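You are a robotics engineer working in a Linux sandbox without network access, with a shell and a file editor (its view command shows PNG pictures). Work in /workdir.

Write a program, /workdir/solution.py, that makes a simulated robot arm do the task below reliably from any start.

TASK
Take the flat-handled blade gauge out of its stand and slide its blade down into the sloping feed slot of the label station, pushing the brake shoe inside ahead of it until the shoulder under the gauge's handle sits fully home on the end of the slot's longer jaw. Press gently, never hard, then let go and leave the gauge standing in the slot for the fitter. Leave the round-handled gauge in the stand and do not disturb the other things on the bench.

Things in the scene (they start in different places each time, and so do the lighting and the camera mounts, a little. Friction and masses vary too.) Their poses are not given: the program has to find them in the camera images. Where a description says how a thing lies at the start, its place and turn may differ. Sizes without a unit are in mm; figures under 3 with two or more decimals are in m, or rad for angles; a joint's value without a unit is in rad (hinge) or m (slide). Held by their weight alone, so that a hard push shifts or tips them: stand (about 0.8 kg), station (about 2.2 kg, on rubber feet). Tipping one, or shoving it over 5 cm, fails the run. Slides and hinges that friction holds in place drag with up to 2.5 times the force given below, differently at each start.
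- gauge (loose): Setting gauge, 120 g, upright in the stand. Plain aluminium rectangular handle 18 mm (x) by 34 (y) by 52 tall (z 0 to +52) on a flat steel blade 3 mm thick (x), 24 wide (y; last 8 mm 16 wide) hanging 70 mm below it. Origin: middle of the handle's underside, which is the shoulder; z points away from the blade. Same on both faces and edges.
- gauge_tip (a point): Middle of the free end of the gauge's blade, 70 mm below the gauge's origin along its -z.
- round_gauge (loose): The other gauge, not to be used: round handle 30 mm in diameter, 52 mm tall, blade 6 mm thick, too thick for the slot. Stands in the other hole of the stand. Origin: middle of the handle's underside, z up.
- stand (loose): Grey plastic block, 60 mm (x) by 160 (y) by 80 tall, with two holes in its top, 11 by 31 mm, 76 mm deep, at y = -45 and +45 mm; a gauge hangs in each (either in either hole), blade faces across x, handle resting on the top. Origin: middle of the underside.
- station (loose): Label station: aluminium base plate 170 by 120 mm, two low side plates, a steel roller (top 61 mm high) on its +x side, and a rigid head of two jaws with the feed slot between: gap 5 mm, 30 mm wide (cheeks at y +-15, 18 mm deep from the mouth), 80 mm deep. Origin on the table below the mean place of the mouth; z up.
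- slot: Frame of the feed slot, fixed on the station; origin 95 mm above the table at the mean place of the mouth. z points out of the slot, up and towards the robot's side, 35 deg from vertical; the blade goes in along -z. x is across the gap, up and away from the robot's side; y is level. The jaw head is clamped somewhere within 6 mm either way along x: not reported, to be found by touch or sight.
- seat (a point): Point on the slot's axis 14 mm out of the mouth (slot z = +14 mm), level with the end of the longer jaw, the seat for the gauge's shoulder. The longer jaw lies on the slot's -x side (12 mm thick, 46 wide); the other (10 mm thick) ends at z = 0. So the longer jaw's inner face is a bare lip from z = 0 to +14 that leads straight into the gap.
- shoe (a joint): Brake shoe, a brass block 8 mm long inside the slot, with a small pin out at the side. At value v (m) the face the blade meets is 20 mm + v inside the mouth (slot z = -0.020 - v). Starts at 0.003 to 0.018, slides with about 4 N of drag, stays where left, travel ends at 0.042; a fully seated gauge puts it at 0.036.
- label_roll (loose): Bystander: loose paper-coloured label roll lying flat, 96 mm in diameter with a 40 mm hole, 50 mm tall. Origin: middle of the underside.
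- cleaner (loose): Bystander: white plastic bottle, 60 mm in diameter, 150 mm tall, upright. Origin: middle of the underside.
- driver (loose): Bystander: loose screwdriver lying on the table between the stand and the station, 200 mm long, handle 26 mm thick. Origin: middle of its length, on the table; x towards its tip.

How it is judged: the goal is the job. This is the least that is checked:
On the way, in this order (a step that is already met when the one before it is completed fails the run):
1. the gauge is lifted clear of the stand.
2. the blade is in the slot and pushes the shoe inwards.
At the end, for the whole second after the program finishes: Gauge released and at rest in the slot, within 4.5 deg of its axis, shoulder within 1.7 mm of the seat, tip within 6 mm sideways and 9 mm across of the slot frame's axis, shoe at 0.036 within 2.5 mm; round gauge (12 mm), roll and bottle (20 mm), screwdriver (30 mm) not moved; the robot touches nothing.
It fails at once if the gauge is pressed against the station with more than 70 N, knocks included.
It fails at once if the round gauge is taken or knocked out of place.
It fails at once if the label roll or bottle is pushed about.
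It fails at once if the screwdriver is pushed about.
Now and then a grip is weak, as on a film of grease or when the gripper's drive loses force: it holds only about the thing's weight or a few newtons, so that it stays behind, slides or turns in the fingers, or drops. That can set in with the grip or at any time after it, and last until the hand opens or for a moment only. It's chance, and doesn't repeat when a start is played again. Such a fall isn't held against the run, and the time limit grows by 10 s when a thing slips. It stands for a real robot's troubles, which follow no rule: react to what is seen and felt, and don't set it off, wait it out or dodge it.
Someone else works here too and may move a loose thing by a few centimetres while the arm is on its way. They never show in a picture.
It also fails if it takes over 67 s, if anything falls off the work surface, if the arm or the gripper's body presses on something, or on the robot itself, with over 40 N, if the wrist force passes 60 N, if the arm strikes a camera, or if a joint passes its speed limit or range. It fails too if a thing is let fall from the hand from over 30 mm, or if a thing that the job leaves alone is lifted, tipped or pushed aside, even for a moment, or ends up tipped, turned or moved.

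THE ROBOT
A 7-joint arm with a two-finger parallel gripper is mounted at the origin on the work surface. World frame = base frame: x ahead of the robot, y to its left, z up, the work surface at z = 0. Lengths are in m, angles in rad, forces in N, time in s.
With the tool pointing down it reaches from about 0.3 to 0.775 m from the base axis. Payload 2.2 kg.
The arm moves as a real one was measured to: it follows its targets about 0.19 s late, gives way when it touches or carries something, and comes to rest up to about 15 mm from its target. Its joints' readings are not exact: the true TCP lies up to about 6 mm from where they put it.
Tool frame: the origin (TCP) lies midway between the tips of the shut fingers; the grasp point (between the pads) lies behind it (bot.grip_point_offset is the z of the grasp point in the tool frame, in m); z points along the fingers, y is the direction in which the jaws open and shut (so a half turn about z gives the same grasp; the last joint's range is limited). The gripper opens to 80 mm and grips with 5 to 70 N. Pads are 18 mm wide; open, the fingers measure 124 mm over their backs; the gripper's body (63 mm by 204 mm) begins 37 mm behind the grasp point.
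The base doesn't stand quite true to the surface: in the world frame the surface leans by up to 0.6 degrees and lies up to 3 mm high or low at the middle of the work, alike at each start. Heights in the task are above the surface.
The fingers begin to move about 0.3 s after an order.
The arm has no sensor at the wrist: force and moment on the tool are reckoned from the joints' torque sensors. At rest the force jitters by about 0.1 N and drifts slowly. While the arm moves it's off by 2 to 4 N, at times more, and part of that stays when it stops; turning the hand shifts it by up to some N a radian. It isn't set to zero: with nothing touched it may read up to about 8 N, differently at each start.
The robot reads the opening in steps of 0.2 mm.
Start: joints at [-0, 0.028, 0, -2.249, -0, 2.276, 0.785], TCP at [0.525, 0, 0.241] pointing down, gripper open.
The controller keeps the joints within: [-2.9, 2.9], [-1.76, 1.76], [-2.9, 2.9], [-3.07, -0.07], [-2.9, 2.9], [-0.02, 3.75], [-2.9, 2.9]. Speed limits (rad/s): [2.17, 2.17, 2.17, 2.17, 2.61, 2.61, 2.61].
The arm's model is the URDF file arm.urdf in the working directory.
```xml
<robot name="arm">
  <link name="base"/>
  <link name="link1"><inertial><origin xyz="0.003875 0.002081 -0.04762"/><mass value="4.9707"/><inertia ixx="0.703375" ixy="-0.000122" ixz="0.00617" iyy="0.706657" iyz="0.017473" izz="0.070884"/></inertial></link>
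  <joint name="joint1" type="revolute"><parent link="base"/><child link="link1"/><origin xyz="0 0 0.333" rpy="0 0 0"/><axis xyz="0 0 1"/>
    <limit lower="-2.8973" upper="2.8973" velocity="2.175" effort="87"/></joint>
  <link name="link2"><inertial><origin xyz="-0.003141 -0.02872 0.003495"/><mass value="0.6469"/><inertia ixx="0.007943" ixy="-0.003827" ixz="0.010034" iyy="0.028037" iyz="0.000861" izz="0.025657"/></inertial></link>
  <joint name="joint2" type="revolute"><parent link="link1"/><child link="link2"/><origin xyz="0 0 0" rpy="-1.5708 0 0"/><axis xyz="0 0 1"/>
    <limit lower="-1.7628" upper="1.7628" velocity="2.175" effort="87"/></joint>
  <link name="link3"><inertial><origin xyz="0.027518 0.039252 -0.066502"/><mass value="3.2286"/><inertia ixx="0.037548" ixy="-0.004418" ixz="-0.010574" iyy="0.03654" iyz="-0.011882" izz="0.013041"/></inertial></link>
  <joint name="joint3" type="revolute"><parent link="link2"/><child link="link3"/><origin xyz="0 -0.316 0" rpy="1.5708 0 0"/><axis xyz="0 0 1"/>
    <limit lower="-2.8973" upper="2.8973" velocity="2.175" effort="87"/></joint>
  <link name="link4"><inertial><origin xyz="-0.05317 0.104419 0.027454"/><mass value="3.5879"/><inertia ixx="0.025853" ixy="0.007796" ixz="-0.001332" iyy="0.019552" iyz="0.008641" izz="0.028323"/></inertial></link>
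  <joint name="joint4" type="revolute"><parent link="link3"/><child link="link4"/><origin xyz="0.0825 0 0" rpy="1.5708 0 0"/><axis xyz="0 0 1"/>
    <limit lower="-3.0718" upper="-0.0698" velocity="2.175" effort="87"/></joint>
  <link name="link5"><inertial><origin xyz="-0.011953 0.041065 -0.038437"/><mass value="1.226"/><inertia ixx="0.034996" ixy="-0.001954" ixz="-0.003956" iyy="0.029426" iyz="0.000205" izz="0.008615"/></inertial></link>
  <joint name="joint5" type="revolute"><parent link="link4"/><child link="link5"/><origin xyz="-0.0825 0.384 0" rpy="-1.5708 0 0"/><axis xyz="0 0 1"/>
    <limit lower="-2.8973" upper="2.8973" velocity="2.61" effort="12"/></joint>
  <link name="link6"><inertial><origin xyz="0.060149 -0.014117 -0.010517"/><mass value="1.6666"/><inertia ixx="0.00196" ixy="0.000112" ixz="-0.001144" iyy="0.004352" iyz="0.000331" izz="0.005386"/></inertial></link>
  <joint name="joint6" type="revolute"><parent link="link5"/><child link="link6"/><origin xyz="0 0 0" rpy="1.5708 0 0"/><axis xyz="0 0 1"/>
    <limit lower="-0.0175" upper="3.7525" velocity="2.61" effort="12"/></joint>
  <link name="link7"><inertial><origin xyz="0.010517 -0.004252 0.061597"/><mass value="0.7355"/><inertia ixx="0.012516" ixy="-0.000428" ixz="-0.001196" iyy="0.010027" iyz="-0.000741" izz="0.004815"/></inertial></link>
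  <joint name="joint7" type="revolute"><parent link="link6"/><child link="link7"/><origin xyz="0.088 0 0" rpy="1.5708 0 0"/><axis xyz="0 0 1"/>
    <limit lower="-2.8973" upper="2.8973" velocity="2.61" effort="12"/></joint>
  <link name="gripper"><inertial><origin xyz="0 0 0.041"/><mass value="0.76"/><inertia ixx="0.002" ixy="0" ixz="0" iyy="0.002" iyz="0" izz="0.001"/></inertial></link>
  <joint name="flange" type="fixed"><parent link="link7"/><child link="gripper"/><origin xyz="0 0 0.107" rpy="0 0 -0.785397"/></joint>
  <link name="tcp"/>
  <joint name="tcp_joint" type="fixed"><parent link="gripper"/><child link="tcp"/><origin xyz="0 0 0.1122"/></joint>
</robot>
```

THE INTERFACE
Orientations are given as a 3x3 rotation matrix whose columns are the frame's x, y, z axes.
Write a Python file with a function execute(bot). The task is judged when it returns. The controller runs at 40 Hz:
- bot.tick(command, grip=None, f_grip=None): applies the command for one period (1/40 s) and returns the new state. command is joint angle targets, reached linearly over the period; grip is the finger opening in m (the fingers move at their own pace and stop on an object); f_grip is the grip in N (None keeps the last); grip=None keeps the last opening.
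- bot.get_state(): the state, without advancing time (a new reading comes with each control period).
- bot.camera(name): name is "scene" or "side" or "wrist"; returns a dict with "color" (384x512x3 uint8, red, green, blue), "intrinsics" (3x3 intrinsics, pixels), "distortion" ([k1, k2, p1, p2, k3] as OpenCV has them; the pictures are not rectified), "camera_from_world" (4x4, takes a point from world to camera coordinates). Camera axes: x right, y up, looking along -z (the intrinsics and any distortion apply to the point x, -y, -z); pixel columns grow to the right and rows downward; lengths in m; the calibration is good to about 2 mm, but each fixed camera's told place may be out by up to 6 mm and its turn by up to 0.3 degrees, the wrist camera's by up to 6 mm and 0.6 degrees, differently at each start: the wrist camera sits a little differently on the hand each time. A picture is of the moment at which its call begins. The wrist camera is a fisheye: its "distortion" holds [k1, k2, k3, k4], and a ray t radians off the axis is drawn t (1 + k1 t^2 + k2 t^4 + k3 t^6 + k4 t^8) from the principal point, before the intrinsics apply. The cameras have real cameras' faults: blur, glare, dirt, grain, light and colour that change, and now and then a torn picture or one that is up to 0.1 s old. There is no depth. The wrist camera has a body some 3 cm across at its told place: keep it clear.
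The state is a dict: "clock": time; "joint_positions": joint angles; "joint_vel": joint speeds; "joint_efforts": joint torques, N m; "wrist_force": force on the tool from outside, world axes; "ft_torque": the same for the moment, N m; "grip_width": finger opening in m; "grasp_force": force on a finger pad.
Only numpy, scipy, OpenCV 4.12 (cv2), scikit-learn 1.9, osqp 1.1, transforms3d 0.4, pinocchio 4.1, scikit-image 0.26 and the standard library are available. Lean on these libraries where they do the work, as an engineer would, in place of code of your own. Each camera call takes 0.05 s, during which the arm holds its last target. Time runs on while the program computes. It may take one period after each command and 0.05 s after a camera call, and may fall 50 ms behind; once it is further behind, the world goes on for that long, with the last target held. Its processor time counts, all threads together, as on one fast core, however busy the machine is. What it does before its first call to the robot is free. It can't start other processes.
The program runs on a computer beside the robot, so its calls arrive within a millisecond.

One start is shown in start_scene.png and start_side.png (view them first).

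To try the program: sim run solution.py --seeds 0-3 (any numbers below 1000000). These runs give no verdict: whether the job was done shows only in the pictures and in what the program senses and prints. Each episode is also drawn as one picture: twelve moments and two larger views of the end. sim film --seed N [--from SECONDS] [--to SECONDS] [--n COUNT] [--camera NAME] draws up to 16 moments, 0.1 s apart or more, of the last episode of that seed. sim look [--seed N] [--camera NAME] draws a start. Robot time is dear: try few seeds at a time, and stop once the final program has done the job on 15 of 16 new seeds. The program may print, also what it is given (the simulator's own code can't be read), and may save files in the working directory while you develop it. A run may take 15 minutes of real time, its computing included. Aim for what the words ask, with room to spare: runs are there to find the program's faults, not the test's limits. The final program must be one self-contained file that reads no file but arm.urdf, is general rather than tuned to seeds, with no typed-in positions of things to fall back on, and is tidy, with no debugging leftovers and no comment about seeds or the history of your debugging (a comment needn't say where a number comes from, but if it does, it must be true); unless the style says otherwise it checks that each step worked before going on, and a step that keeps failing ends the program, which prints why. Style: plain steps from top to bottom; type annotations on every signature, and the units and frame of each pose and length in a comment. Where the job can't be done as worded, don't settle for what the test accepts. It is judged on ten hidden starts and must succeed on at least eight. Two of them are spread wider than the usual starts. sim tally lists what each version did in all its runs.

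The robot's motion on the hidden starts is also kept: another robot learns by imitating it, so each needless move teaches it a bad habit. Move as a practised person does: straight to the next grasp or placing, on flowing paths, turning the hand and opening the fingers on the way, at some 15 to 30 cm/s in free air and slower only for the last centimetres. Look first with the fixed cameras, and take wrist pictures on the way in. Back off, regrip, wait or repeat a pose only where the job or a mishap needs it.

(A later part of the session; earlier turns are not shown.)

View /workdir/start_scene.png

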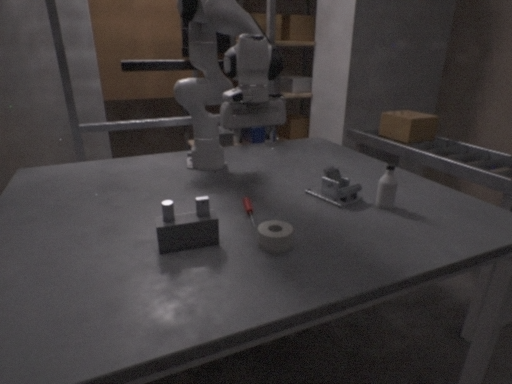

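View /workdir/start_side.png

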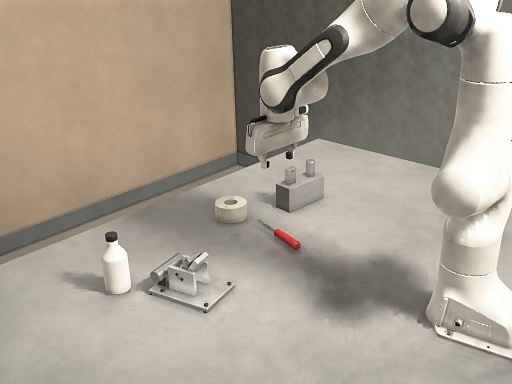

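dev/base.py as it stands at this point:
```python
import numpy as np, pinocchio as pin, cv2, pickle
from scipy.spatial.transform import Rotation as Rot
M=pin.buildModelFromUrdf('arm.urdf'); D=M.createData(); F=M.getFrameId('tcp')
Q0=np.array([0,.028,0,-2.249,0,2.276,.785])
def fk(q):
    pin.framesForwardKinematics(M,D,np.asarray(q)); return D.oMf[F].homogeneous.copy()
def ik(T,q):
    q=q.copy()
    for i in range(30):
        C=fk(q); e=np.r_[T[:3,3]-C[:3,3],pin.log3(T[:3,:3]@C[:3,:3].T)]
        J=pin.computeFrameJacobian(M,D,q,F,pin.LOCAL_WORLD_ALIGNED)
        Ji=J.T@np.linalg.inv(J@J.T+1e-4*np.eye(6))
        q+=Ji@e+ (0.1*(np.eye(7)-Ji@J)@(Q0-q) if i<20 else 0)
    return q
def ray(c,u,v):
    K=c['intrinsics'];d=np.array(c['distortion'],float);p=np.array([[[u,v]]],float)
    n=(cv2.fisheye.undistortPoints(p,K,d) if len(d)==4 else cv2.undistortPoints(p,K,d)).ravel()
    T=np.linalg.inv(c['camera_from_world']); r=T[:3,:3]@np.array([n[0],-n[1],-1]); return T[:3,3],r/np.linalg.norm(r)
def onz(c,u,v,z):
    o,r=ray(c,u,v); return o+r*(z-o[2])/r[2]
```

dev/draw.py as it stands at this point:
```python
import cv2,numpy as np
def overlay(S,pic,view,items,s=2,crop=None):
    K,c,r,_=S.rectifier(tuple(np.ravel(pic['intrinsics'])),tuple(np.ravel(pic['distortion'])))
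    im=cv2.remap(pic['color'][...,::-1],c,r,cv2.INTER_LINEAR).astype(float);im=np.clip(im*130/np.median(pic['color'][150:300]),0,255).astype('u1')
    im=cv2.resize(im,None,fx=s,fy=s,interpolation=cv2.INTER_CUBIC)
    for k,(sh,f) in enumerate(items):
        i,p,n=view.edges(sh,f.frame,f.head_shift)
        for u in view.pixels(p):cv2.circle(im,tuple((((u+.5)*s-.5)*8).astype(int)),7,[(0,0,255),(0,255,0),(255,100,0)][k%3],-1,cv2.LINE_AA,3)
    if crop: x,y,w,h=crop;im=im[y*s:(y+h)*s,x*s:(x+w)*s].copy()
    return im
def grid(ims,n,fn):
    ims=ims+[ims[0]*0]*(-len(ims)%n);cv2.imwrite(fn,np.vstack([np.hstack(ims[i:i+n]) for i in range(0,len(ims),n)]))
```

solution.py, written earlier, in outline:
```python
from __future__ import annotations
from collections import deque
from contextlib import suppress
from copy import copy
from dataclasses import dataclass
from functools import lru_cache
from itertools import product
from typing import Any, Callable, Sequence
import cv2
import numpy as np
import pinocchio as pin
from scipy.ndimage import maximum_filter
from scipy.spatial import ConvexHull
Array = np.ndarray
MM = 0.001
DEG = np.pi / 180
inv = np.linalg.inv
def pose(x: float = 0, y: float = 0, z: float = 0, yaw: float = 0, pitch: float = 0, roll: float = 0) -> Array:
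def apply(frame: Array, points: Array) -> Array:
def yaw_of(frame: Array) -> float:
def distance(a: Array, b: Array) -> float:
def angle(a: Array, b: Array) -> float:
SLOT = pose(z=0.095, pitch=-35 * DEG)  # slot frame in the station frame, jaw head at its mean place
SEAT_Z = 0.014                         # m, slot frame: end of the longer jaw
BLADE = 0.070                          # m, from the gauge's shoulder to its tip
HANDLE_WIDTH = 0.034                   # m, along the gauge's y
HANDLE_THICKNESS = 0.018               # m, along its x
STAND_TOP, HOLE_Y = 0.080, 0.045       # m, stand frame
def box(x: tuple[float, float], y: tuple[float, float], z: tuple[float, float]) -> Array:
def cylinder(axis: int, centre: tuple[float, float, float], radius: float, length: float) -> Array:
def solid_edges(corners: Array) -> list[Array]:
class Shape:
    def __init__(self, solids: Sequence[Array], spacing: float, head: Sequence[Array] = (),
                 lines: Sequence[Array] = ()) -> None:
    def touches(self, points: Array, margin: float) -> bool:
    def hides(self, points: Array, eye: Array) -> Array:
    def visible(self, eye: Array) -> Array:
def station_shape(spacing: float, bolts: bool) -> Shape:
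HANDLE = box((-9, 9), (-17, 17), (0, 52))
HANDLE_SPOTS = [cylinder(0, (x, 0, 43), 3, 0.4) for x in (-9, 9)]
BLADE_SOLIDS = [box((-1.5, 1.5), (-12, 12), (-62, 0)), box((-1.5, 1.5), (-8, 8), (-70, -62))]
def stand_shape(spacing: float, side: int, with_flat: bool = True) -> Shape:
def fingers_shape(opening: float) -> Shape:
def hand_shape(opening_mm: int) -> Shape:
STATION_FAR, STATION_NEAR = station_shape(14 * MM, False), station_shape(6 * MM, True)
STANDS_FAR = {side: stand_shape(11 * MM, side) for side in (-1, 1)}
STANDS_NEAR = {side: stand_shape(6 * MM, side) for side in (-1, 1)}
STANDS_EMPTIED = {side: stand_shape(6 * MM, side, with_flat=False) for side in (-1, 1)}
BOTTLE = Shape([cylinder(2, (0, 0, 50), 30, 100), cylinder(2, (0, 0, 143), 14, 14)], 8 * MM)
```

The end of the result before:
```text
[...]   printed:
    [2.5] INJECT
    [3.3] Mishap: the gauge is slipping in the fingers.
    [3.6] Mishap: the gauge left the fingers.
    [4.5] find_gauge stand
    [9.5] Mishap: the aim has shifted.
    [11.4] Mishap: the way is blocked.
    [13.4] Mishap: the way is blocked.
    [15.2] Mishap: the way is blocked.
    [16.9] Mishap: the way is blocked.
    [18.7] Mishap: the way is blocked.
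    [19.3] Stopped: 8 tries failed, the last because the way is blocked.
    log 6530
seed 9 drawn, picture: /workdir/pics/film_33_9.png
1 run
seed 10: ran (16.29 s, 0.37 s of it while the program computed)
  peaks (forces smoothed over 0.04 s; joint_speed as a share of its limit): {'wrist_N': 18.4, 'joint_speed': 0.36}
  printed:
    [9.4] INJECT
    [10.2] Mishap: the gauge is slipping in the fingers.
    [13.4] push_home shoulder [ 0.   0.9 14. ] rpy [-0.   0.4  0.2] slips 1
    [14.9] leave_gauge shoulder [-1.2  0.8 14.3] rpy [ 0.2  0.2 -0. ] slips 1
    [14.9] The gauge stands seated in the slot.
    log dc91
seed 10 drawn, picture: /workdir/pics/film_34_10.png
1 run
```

```bash
cd /workdir; python3 dev/show.py 6530 5.5 13.5
```

View /workdir/pics/m.png

View /workdir/pics/p.png

```text
6.08 | GAUGE 0.58 [499.4  46.1  82.2] [-0.4 -0.5 21.7] in tool [  7.4  -0.2 -19.2] [  0.1 -18.2  -0. ]
6.38 | GAUGE 0.65 [498.8  45.6  87.5] [-0.3 -0.8 21.7] in tool [  7.3  -0.3 -19.5] [  0.2 -18.7  -0.1]
6.68 | GAUGE 0.68 [498.4  45.2 143.5] [-0.2 -1.1 21.7] in tool [  7.5  -0.2 -19.5] [  0.3 -19.   -0.2]
6.98 | GAUGE 0.69 [497.5  45.3 202.6] [-0.1 -1.4 21.6] in tool [  7.6  -0.2 -19.5] [  0.4 -19.1  -0.2]
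7.28 | GAUGE 0.63 [484.7   4.1 213.8] [-0.  -6.7 19.4] in tool [  7.6  -0.2 -19.6] [  0.5 -19.2  -0.2]
7.58 | GAUGE 0.65 [456.8 -69.3 208.6] [  0.1 -15.7  15.8] in tool [  7.5  -0.2 -19.7] [  0.5 -19.2  -0.2]| STATION_NEAR 0.47 [ 494.  -251.    -2.2] [-0.1 -0.9 12.9] h-4.4
7.88 | GAUGE 0.61 [ 435.8 -133.3  204.5] [  0.1 -24.2  12.7] in tool [  7.5  -0.2 -19.7] [  0.6 -19.2  -0.2]| STATION_NEAR 0.50 [ 492.1 -250.7   -3. ] [-0.9 -1.  13.1] h-4.3
8.18 | GAUGE 0.64 [ 426.  -195.2  200.4] [  0.1 -30.3  12.2] in tool [  7.4  -0.2 -19.6] [  0.6 -19.3  -0.2]| STATION_NEAR 0.54 [ 489.7 -248.7   -3.3] [-0.9 -1.  13. ] h-4.2
8.48 | GAUGE 0.61 [ 424.2 -244.3  194.4] [ -0.6 -34.4  13.4] in tool [  7.3  -0.2 -19.7] [  0.6 -19.2  -0.2]| STATION_NEAR 0.54 [ 487.  -247.7   -4.5] [-0.8 -0.5 12.8] h-4.8
8.78 | GAUGE 0.59 [ 423.8 -258.6  186. ] [ -0.9 -35.9  13.6] in tool [  7.4  -0.2 -19.7] [  0.6 -19.3  -0.3]| STATION_NEAR 0.54 [ 486.7 -246.5   -4.7] [-1.  -0.5 13.3] h-4.5
9.08 | GAUGE 0.58 [ 433.5 -254.4  172.5] [ -0.9 -35.7  13.4] in tool [  7.4  -0.2 -19.7] [  0.6 -19.4  -0.3]| STATION_NEAR 0.50 [ 486.9 -246.6   -4.5] [-1.2 -0.5 13.2] h-4.6
9.38 | GAUGE 0.54 [ 437.9 -254.4  162.5] [ -1.1 -35.4  13.8] in tool [  7.4  -0.2 -19.7] [  0.6 -19.3  -0.3]| STATION_NEAR 0.51 [ 472.6 -257.    -1.4] [-1.  -0.6 13.4] h0.8
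9.68 | GAUGE 0.53 [ 439.9 -253.5  160. ] [ -1.2 -35.3  14. ] in tool [  7.4  -0.2 -19.7] [  0.6 -19.3  -0.3]| STATION_NEAR 0.51 [ 472.1 -257.1   -1.8] [-1.  -0.7 13.4] h0.0
10.13 | GAUGE 0.56 [ 421.4 -262.1  175.1] [ -1.1 -35.7  13.8] in tool [  7.4  -0.2 -19.8] [  0.6 -19.4  -0.3]| STATION_NEAR 0.50 [ 472.1 -256.8   -2.1] [-1.5 -0.9 13.1] h0.8
10.43 | GAUGE 0.58 [ 418.8 -266.4  167.8] [ -1.2 -35.7  14. ] in tool [  7.4  -0.2 -19.8] [  0.6 -19.4  -0.3]| STATION_NEAR 0.50 [ 472.  -256.2   -2. ] [-1.2 -1.1 13.2] h0.6
10.73 | GAUGE 0.55 [ 424.  -263.7  162.8] [ -1.6 -35.9  14. ] in tool [  7.3  -0.2 -19.7] [  0.6 -19.3  -0.3]| STATION_NEAR 0.53 [ 472.6 -256.3   -1.8] [-1.4 -1.2 13.2] h0.9
11.03 | GAUGE 0.55 [ 424.4 -264.1  156.3] [ -1.5 -36.2  14. ] in tool [  7.4  -0.2 -19.7] [  0.6 -19.5  -0.3]| STATION_NEAR 0.47 [ 472.4 -256.    -1.7] [-1.4 -1.1 13.2] h0.8
11.33 | GAUGE 0.53 [ 427.8 -263.3  149.9] [ -1.7 -36.2  14.1] in tool [  7.4  -0.2 -19.7] [  0.6 -19.4  -0.3]| STATION_NEAR 0.48 [ 472.9 -255.9   -0.6] [-1.5 -1.3 13.2] h1.5
11.83 | GAUGE 0.55 [ 426.3 -264.   155. ] [ -1.8 -36.3  14.4] in tool [  7.4  -0.2 -19.7] [  0.6 -19.4  -0.3]| STATION_NEAR 0.50 [ 472.9 -255.9   -0.8] [-1.5 -1.2 13.2] h1.6
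12.13 | GAUGE 0.57 [ 414.8 -265.7  171.5] [ -1.8 -36.2  14.2] in tool [  7.3  -0.2 -19.7] [  0.6 -19.3  -0.3]| STATION_NEAR 0.47 [ 472.2 -256.1   -1.6] [-1.7 -1.  13.2] h0.8
12.43 | GAUGE 0.56 [ 422.  -263.1  165.9] [ -1.9 -36.1  14.1] in tool [  7.3  -0.2 -19.7] [  0.6 -19.3  -0.3]| STATION_NEAR 0.48 [ 472.5 -256.4   -1.6] [-1.7 -0.9 13.2] h0.8
12.73 | GAUGE 0.56 [ 425.  -262.8  158.1] [ -2.  -36.   14.3] in tool [  7.4  -0.2 -19.7] [  0.6 -19.3  -0.3]| STATION_NEAR 0.46 [ 472.6 -256.1   -1.6] [-1.3 -1.  13.4] h1.0
13.03 | GAUGE 0.56 [ 425.4 -263.3  153.4] [ -1.9 -36.2  14.3] in tool [  7.5  -0.1 -19.7] [  0.6 -19.5  -0.3]| STATION_NEAR 0.50 [ 472.6 -256.    -1.7] [-1.5 -1.1 13.2] h1.2
13.33 | GAUGE 0.51 [ 429.1 -263.8  149. ] [ -1.5 -36.4  14.3] in tool [  7.5  -0.1 -19.7] [  0.8 -19.6  -0.3]| STATION_NEAR 0.47 [ 472.6 -255.7   -0.9] [-1.5 -1.1 13.1] h1.3
```

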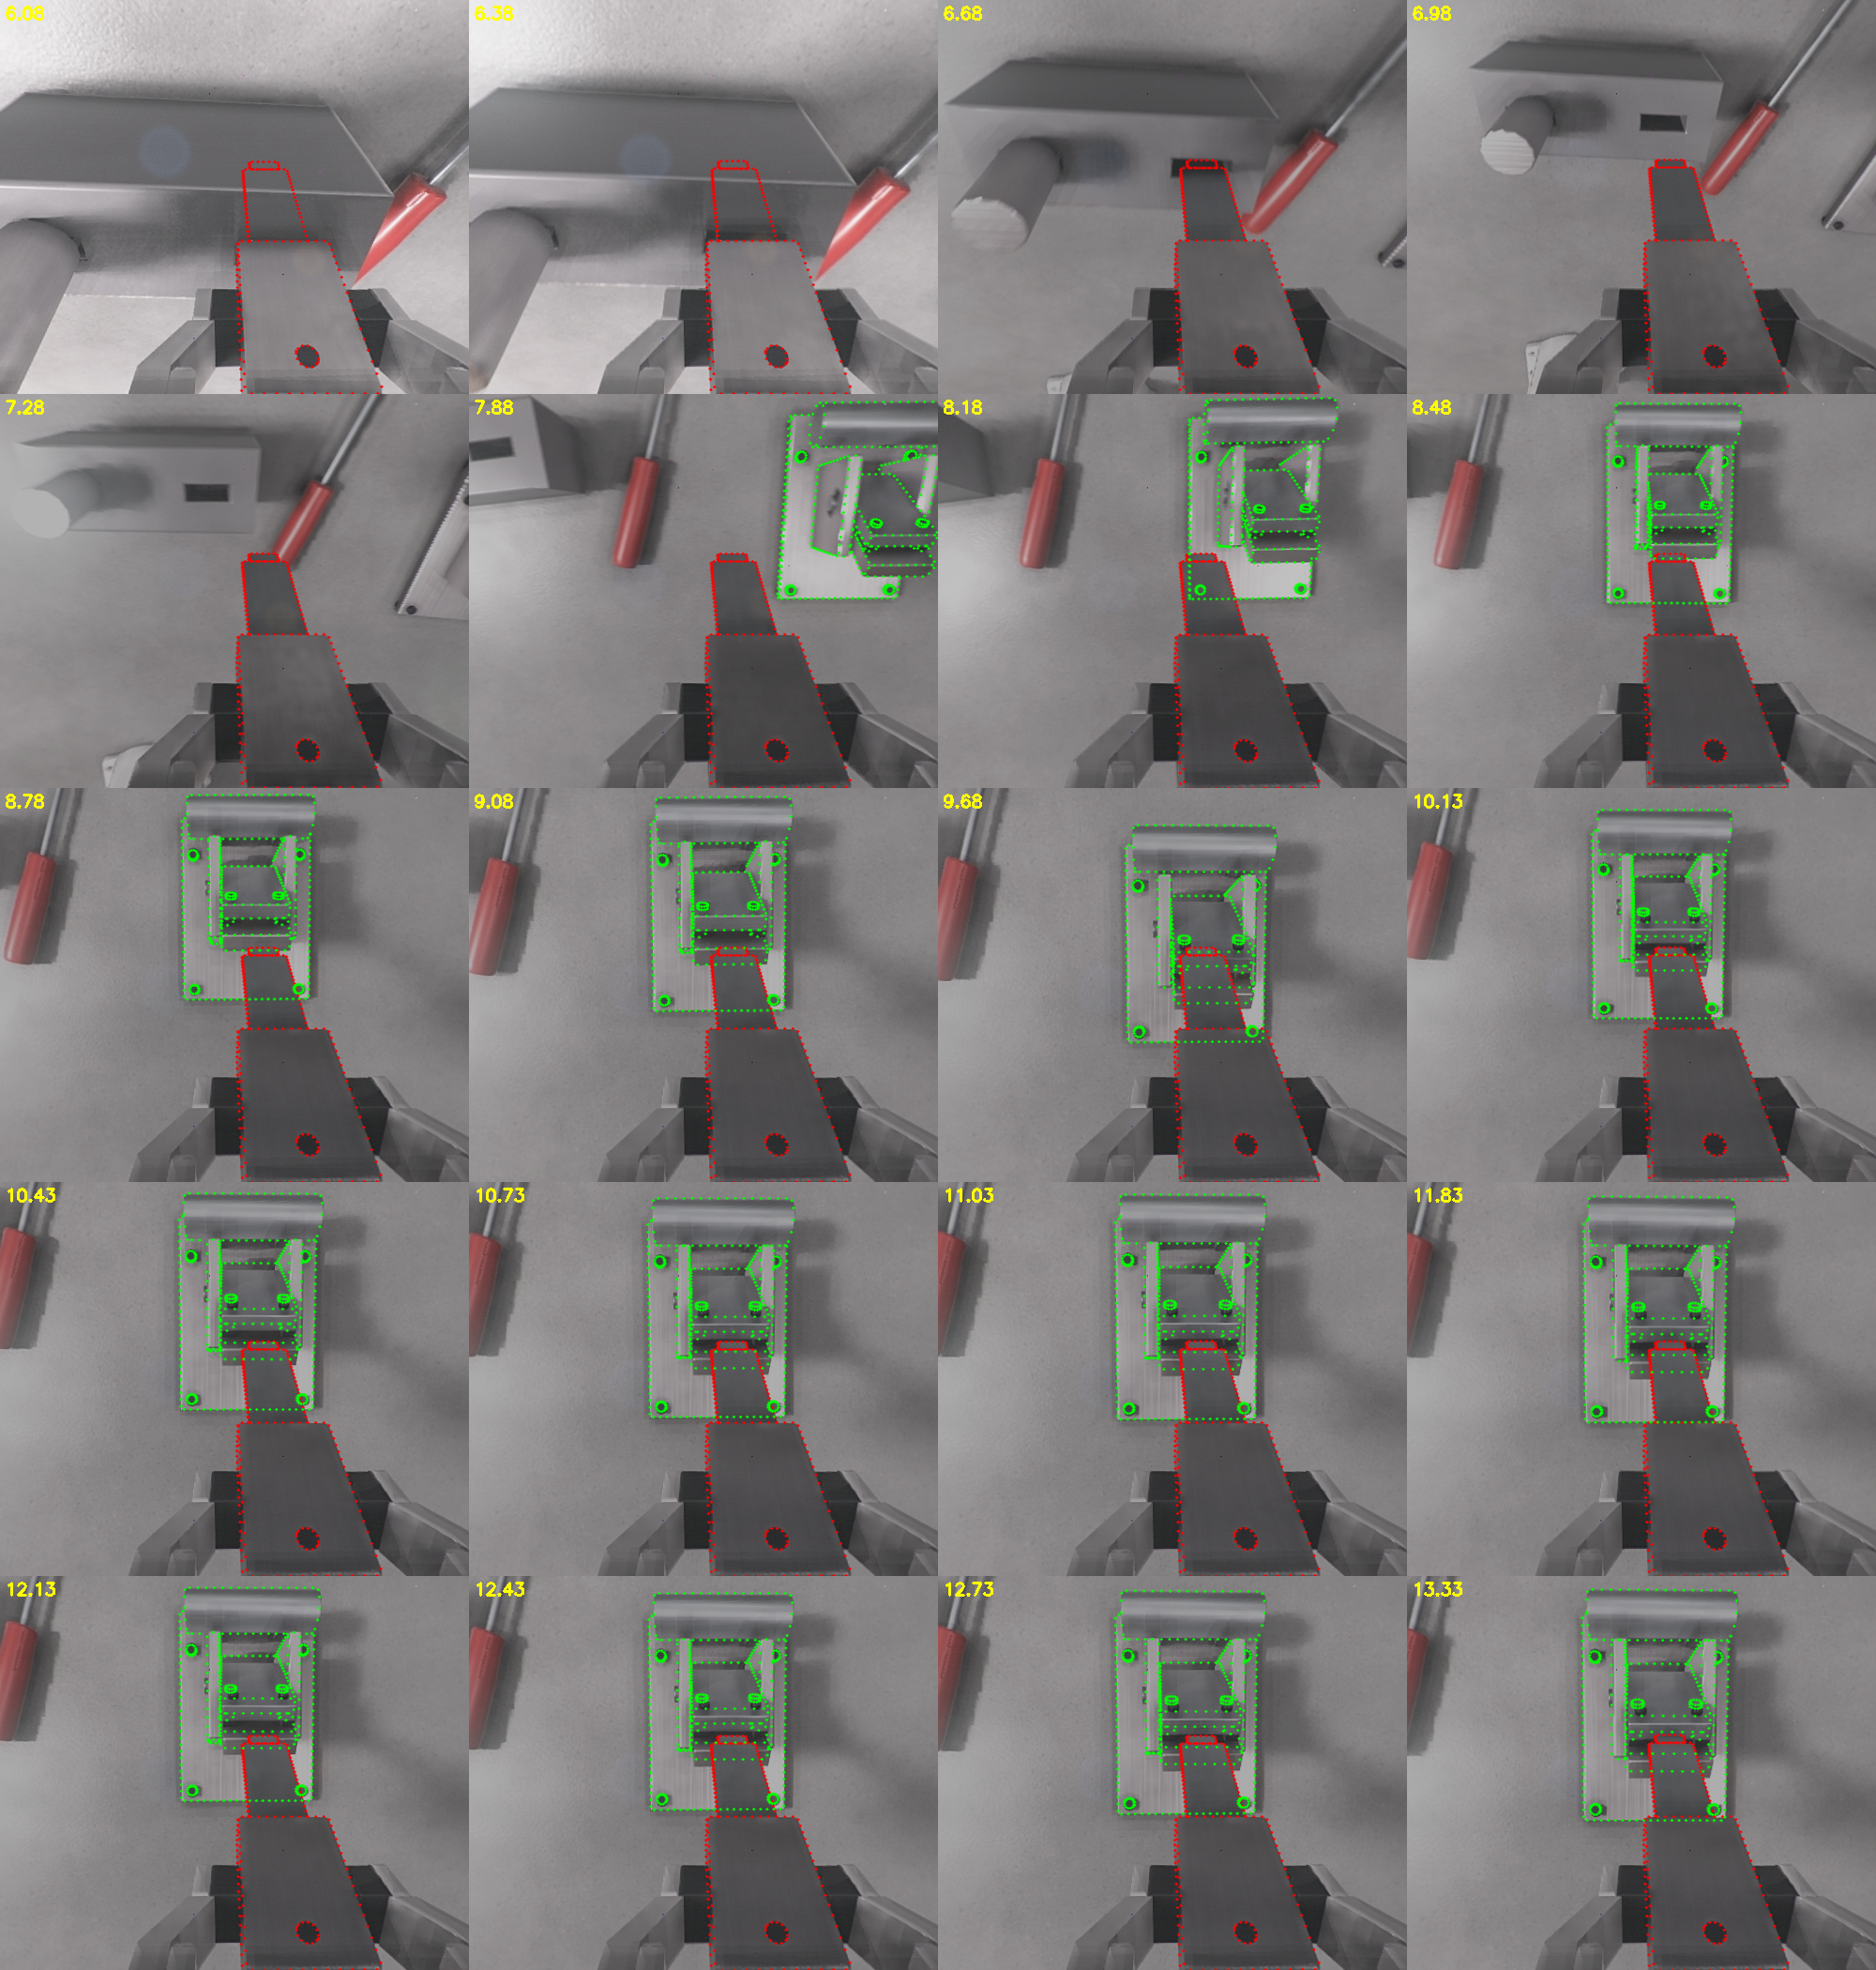

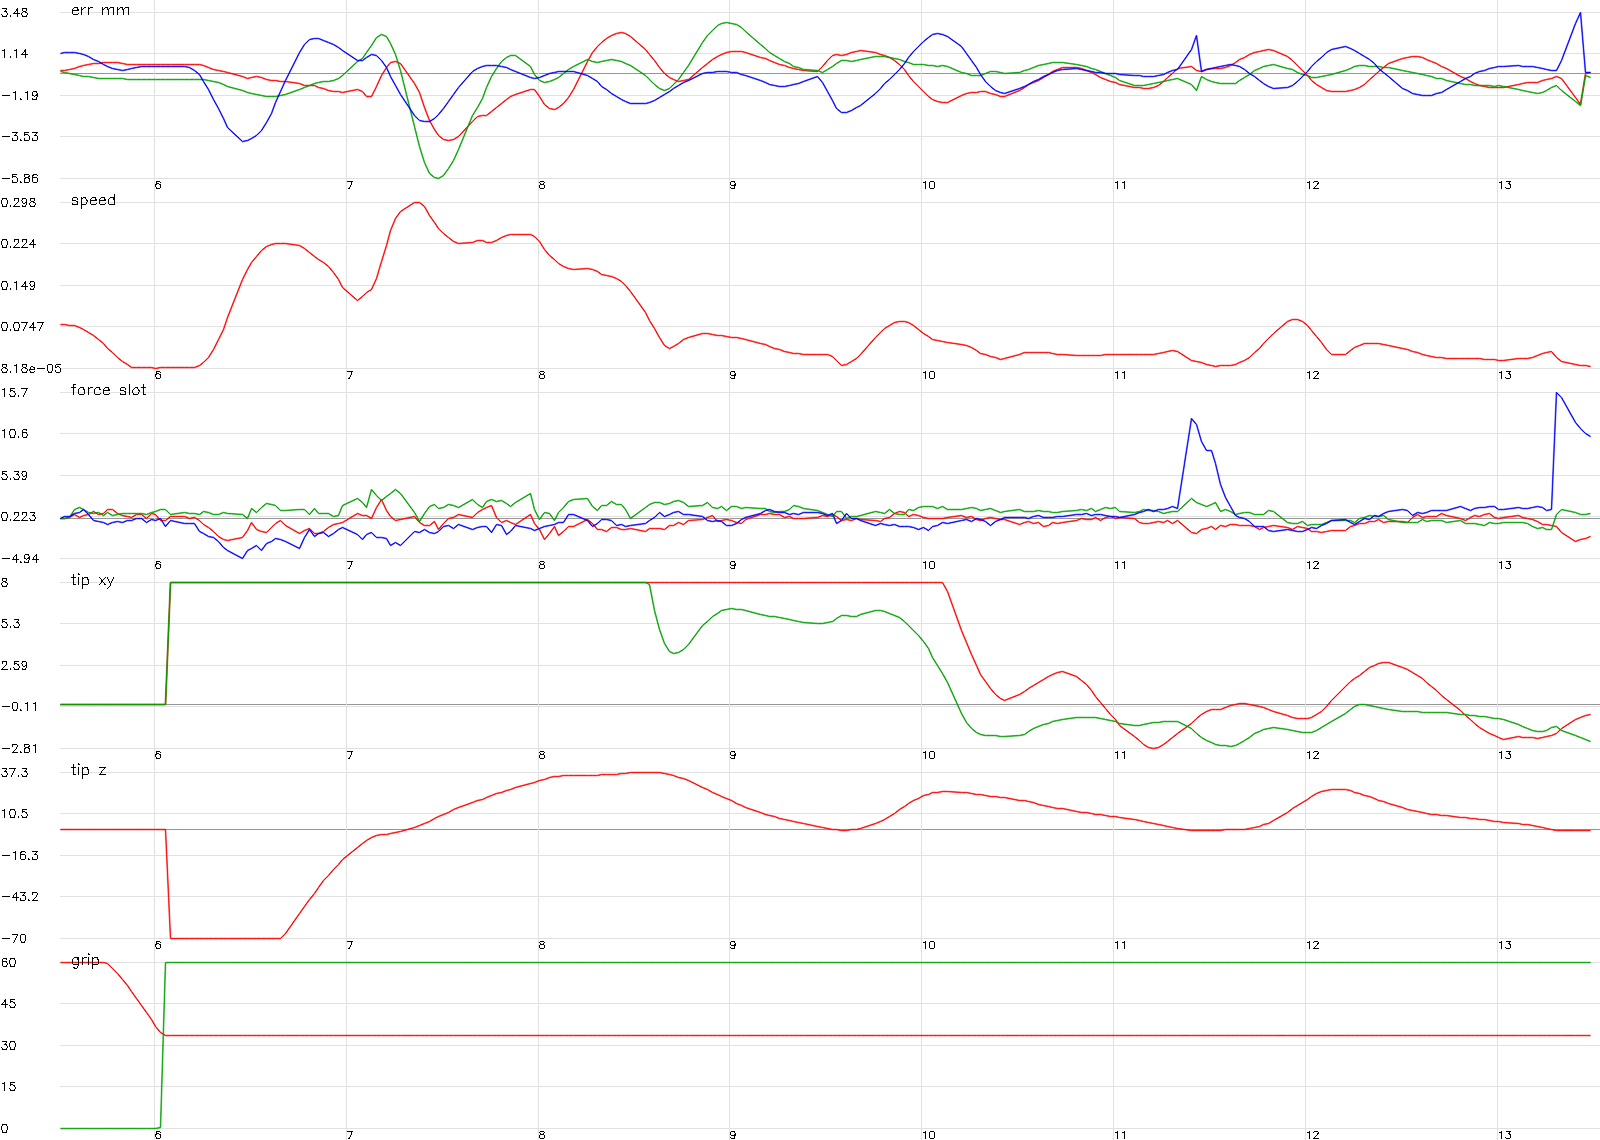

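```bash
cd /workdir; cat > dev/t6.py <<'E'
import sys;sys.path.insert(0,'dev');sys.path.insert(0,'.')
from base import *;from draw import *;import solution as S
np.set_printoptions(precision=2,suppress=True,linewidth=170);ims=[]
for tag in sys.argv[1:]:
  R=pickle.load(open(f'data/run_{tag}.pkl','rb'))
  for te,a in R['ev']:
    if a[0]!='find_gauge':continue
    i=max(i for i,p in enumerate(R['pics']) if p[0]<te);c=R['pics'][i][2]
    fs=sorted([x for x in R['fits'] if x[0]==i and x[1]=='GAUGE'],key=lambda x:-x[3]);v=S.View(c,c['camera_from_world']);v.projection,v.eye=fs[0][5],fs[0][6]
    print(tag,te,[round(x[3],2) for x in fs[:8]],fs[0][2][:3,3],fs[0][2][2,:3]);ims.append(overlay(S,c,v,[(S.GAUGE,S.Fit(fs[0][2]))],1))
grid(ims,3,'pics/m.png')
E
python3 dev/t6.py 35cf 6006 2f02 ceca
```

View /workdir/pics/m.png

```text
35cf 7.6167 [0.63, 0.52, 0.49, 0.43, 0.42, 0.35, 0.3, 0.27] [ 0.52 -0.04  0.02] [-0.01 -1.    0.  ]
35cf 14.6833 [0.64, 0.58, 0.54, 0.48, 0.44, 0.43, 0.4, 0.34] [ 0.53 -0.02  0.02] [ 0.02 -1.    0.04]
35cf 21.75 [0.6, 0.6, 0.49, 0.43, 0.42, 0.41, 0.39, 0.38] [ 0.51 -0.02  0.02] [-0.08 -1.   -0.04]
6006 7.4917 [0.52, 0.51, 0.29, 0.28, 0.28, 0.25, 0.25, 0.21] [0.58 0.02 0.02] [-0.12 -0.99 -0.01]
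2f02 7.4167 [0.62, 0.41, 0.41, 0.39, 0.32, 0.32, 0.27, 0.27] [ 0.38 -0.06  0.01] [ 1.    0.02 -0.01]
ceca 6.55 [0.54, 0.44, 0.31, 0.31, 0.3, 0.26, 0.26, 0.24] [ 0.5  -0.02  0.02] [ 0.21 -0.98  0.01]
ceca 16.725 [0.64, 0.61, 0.47, 0.45, 0.37, 0.37, 0.0, 0.0] [0.56 0.14 0.02] [-0.01 -1.    0.  ]
```

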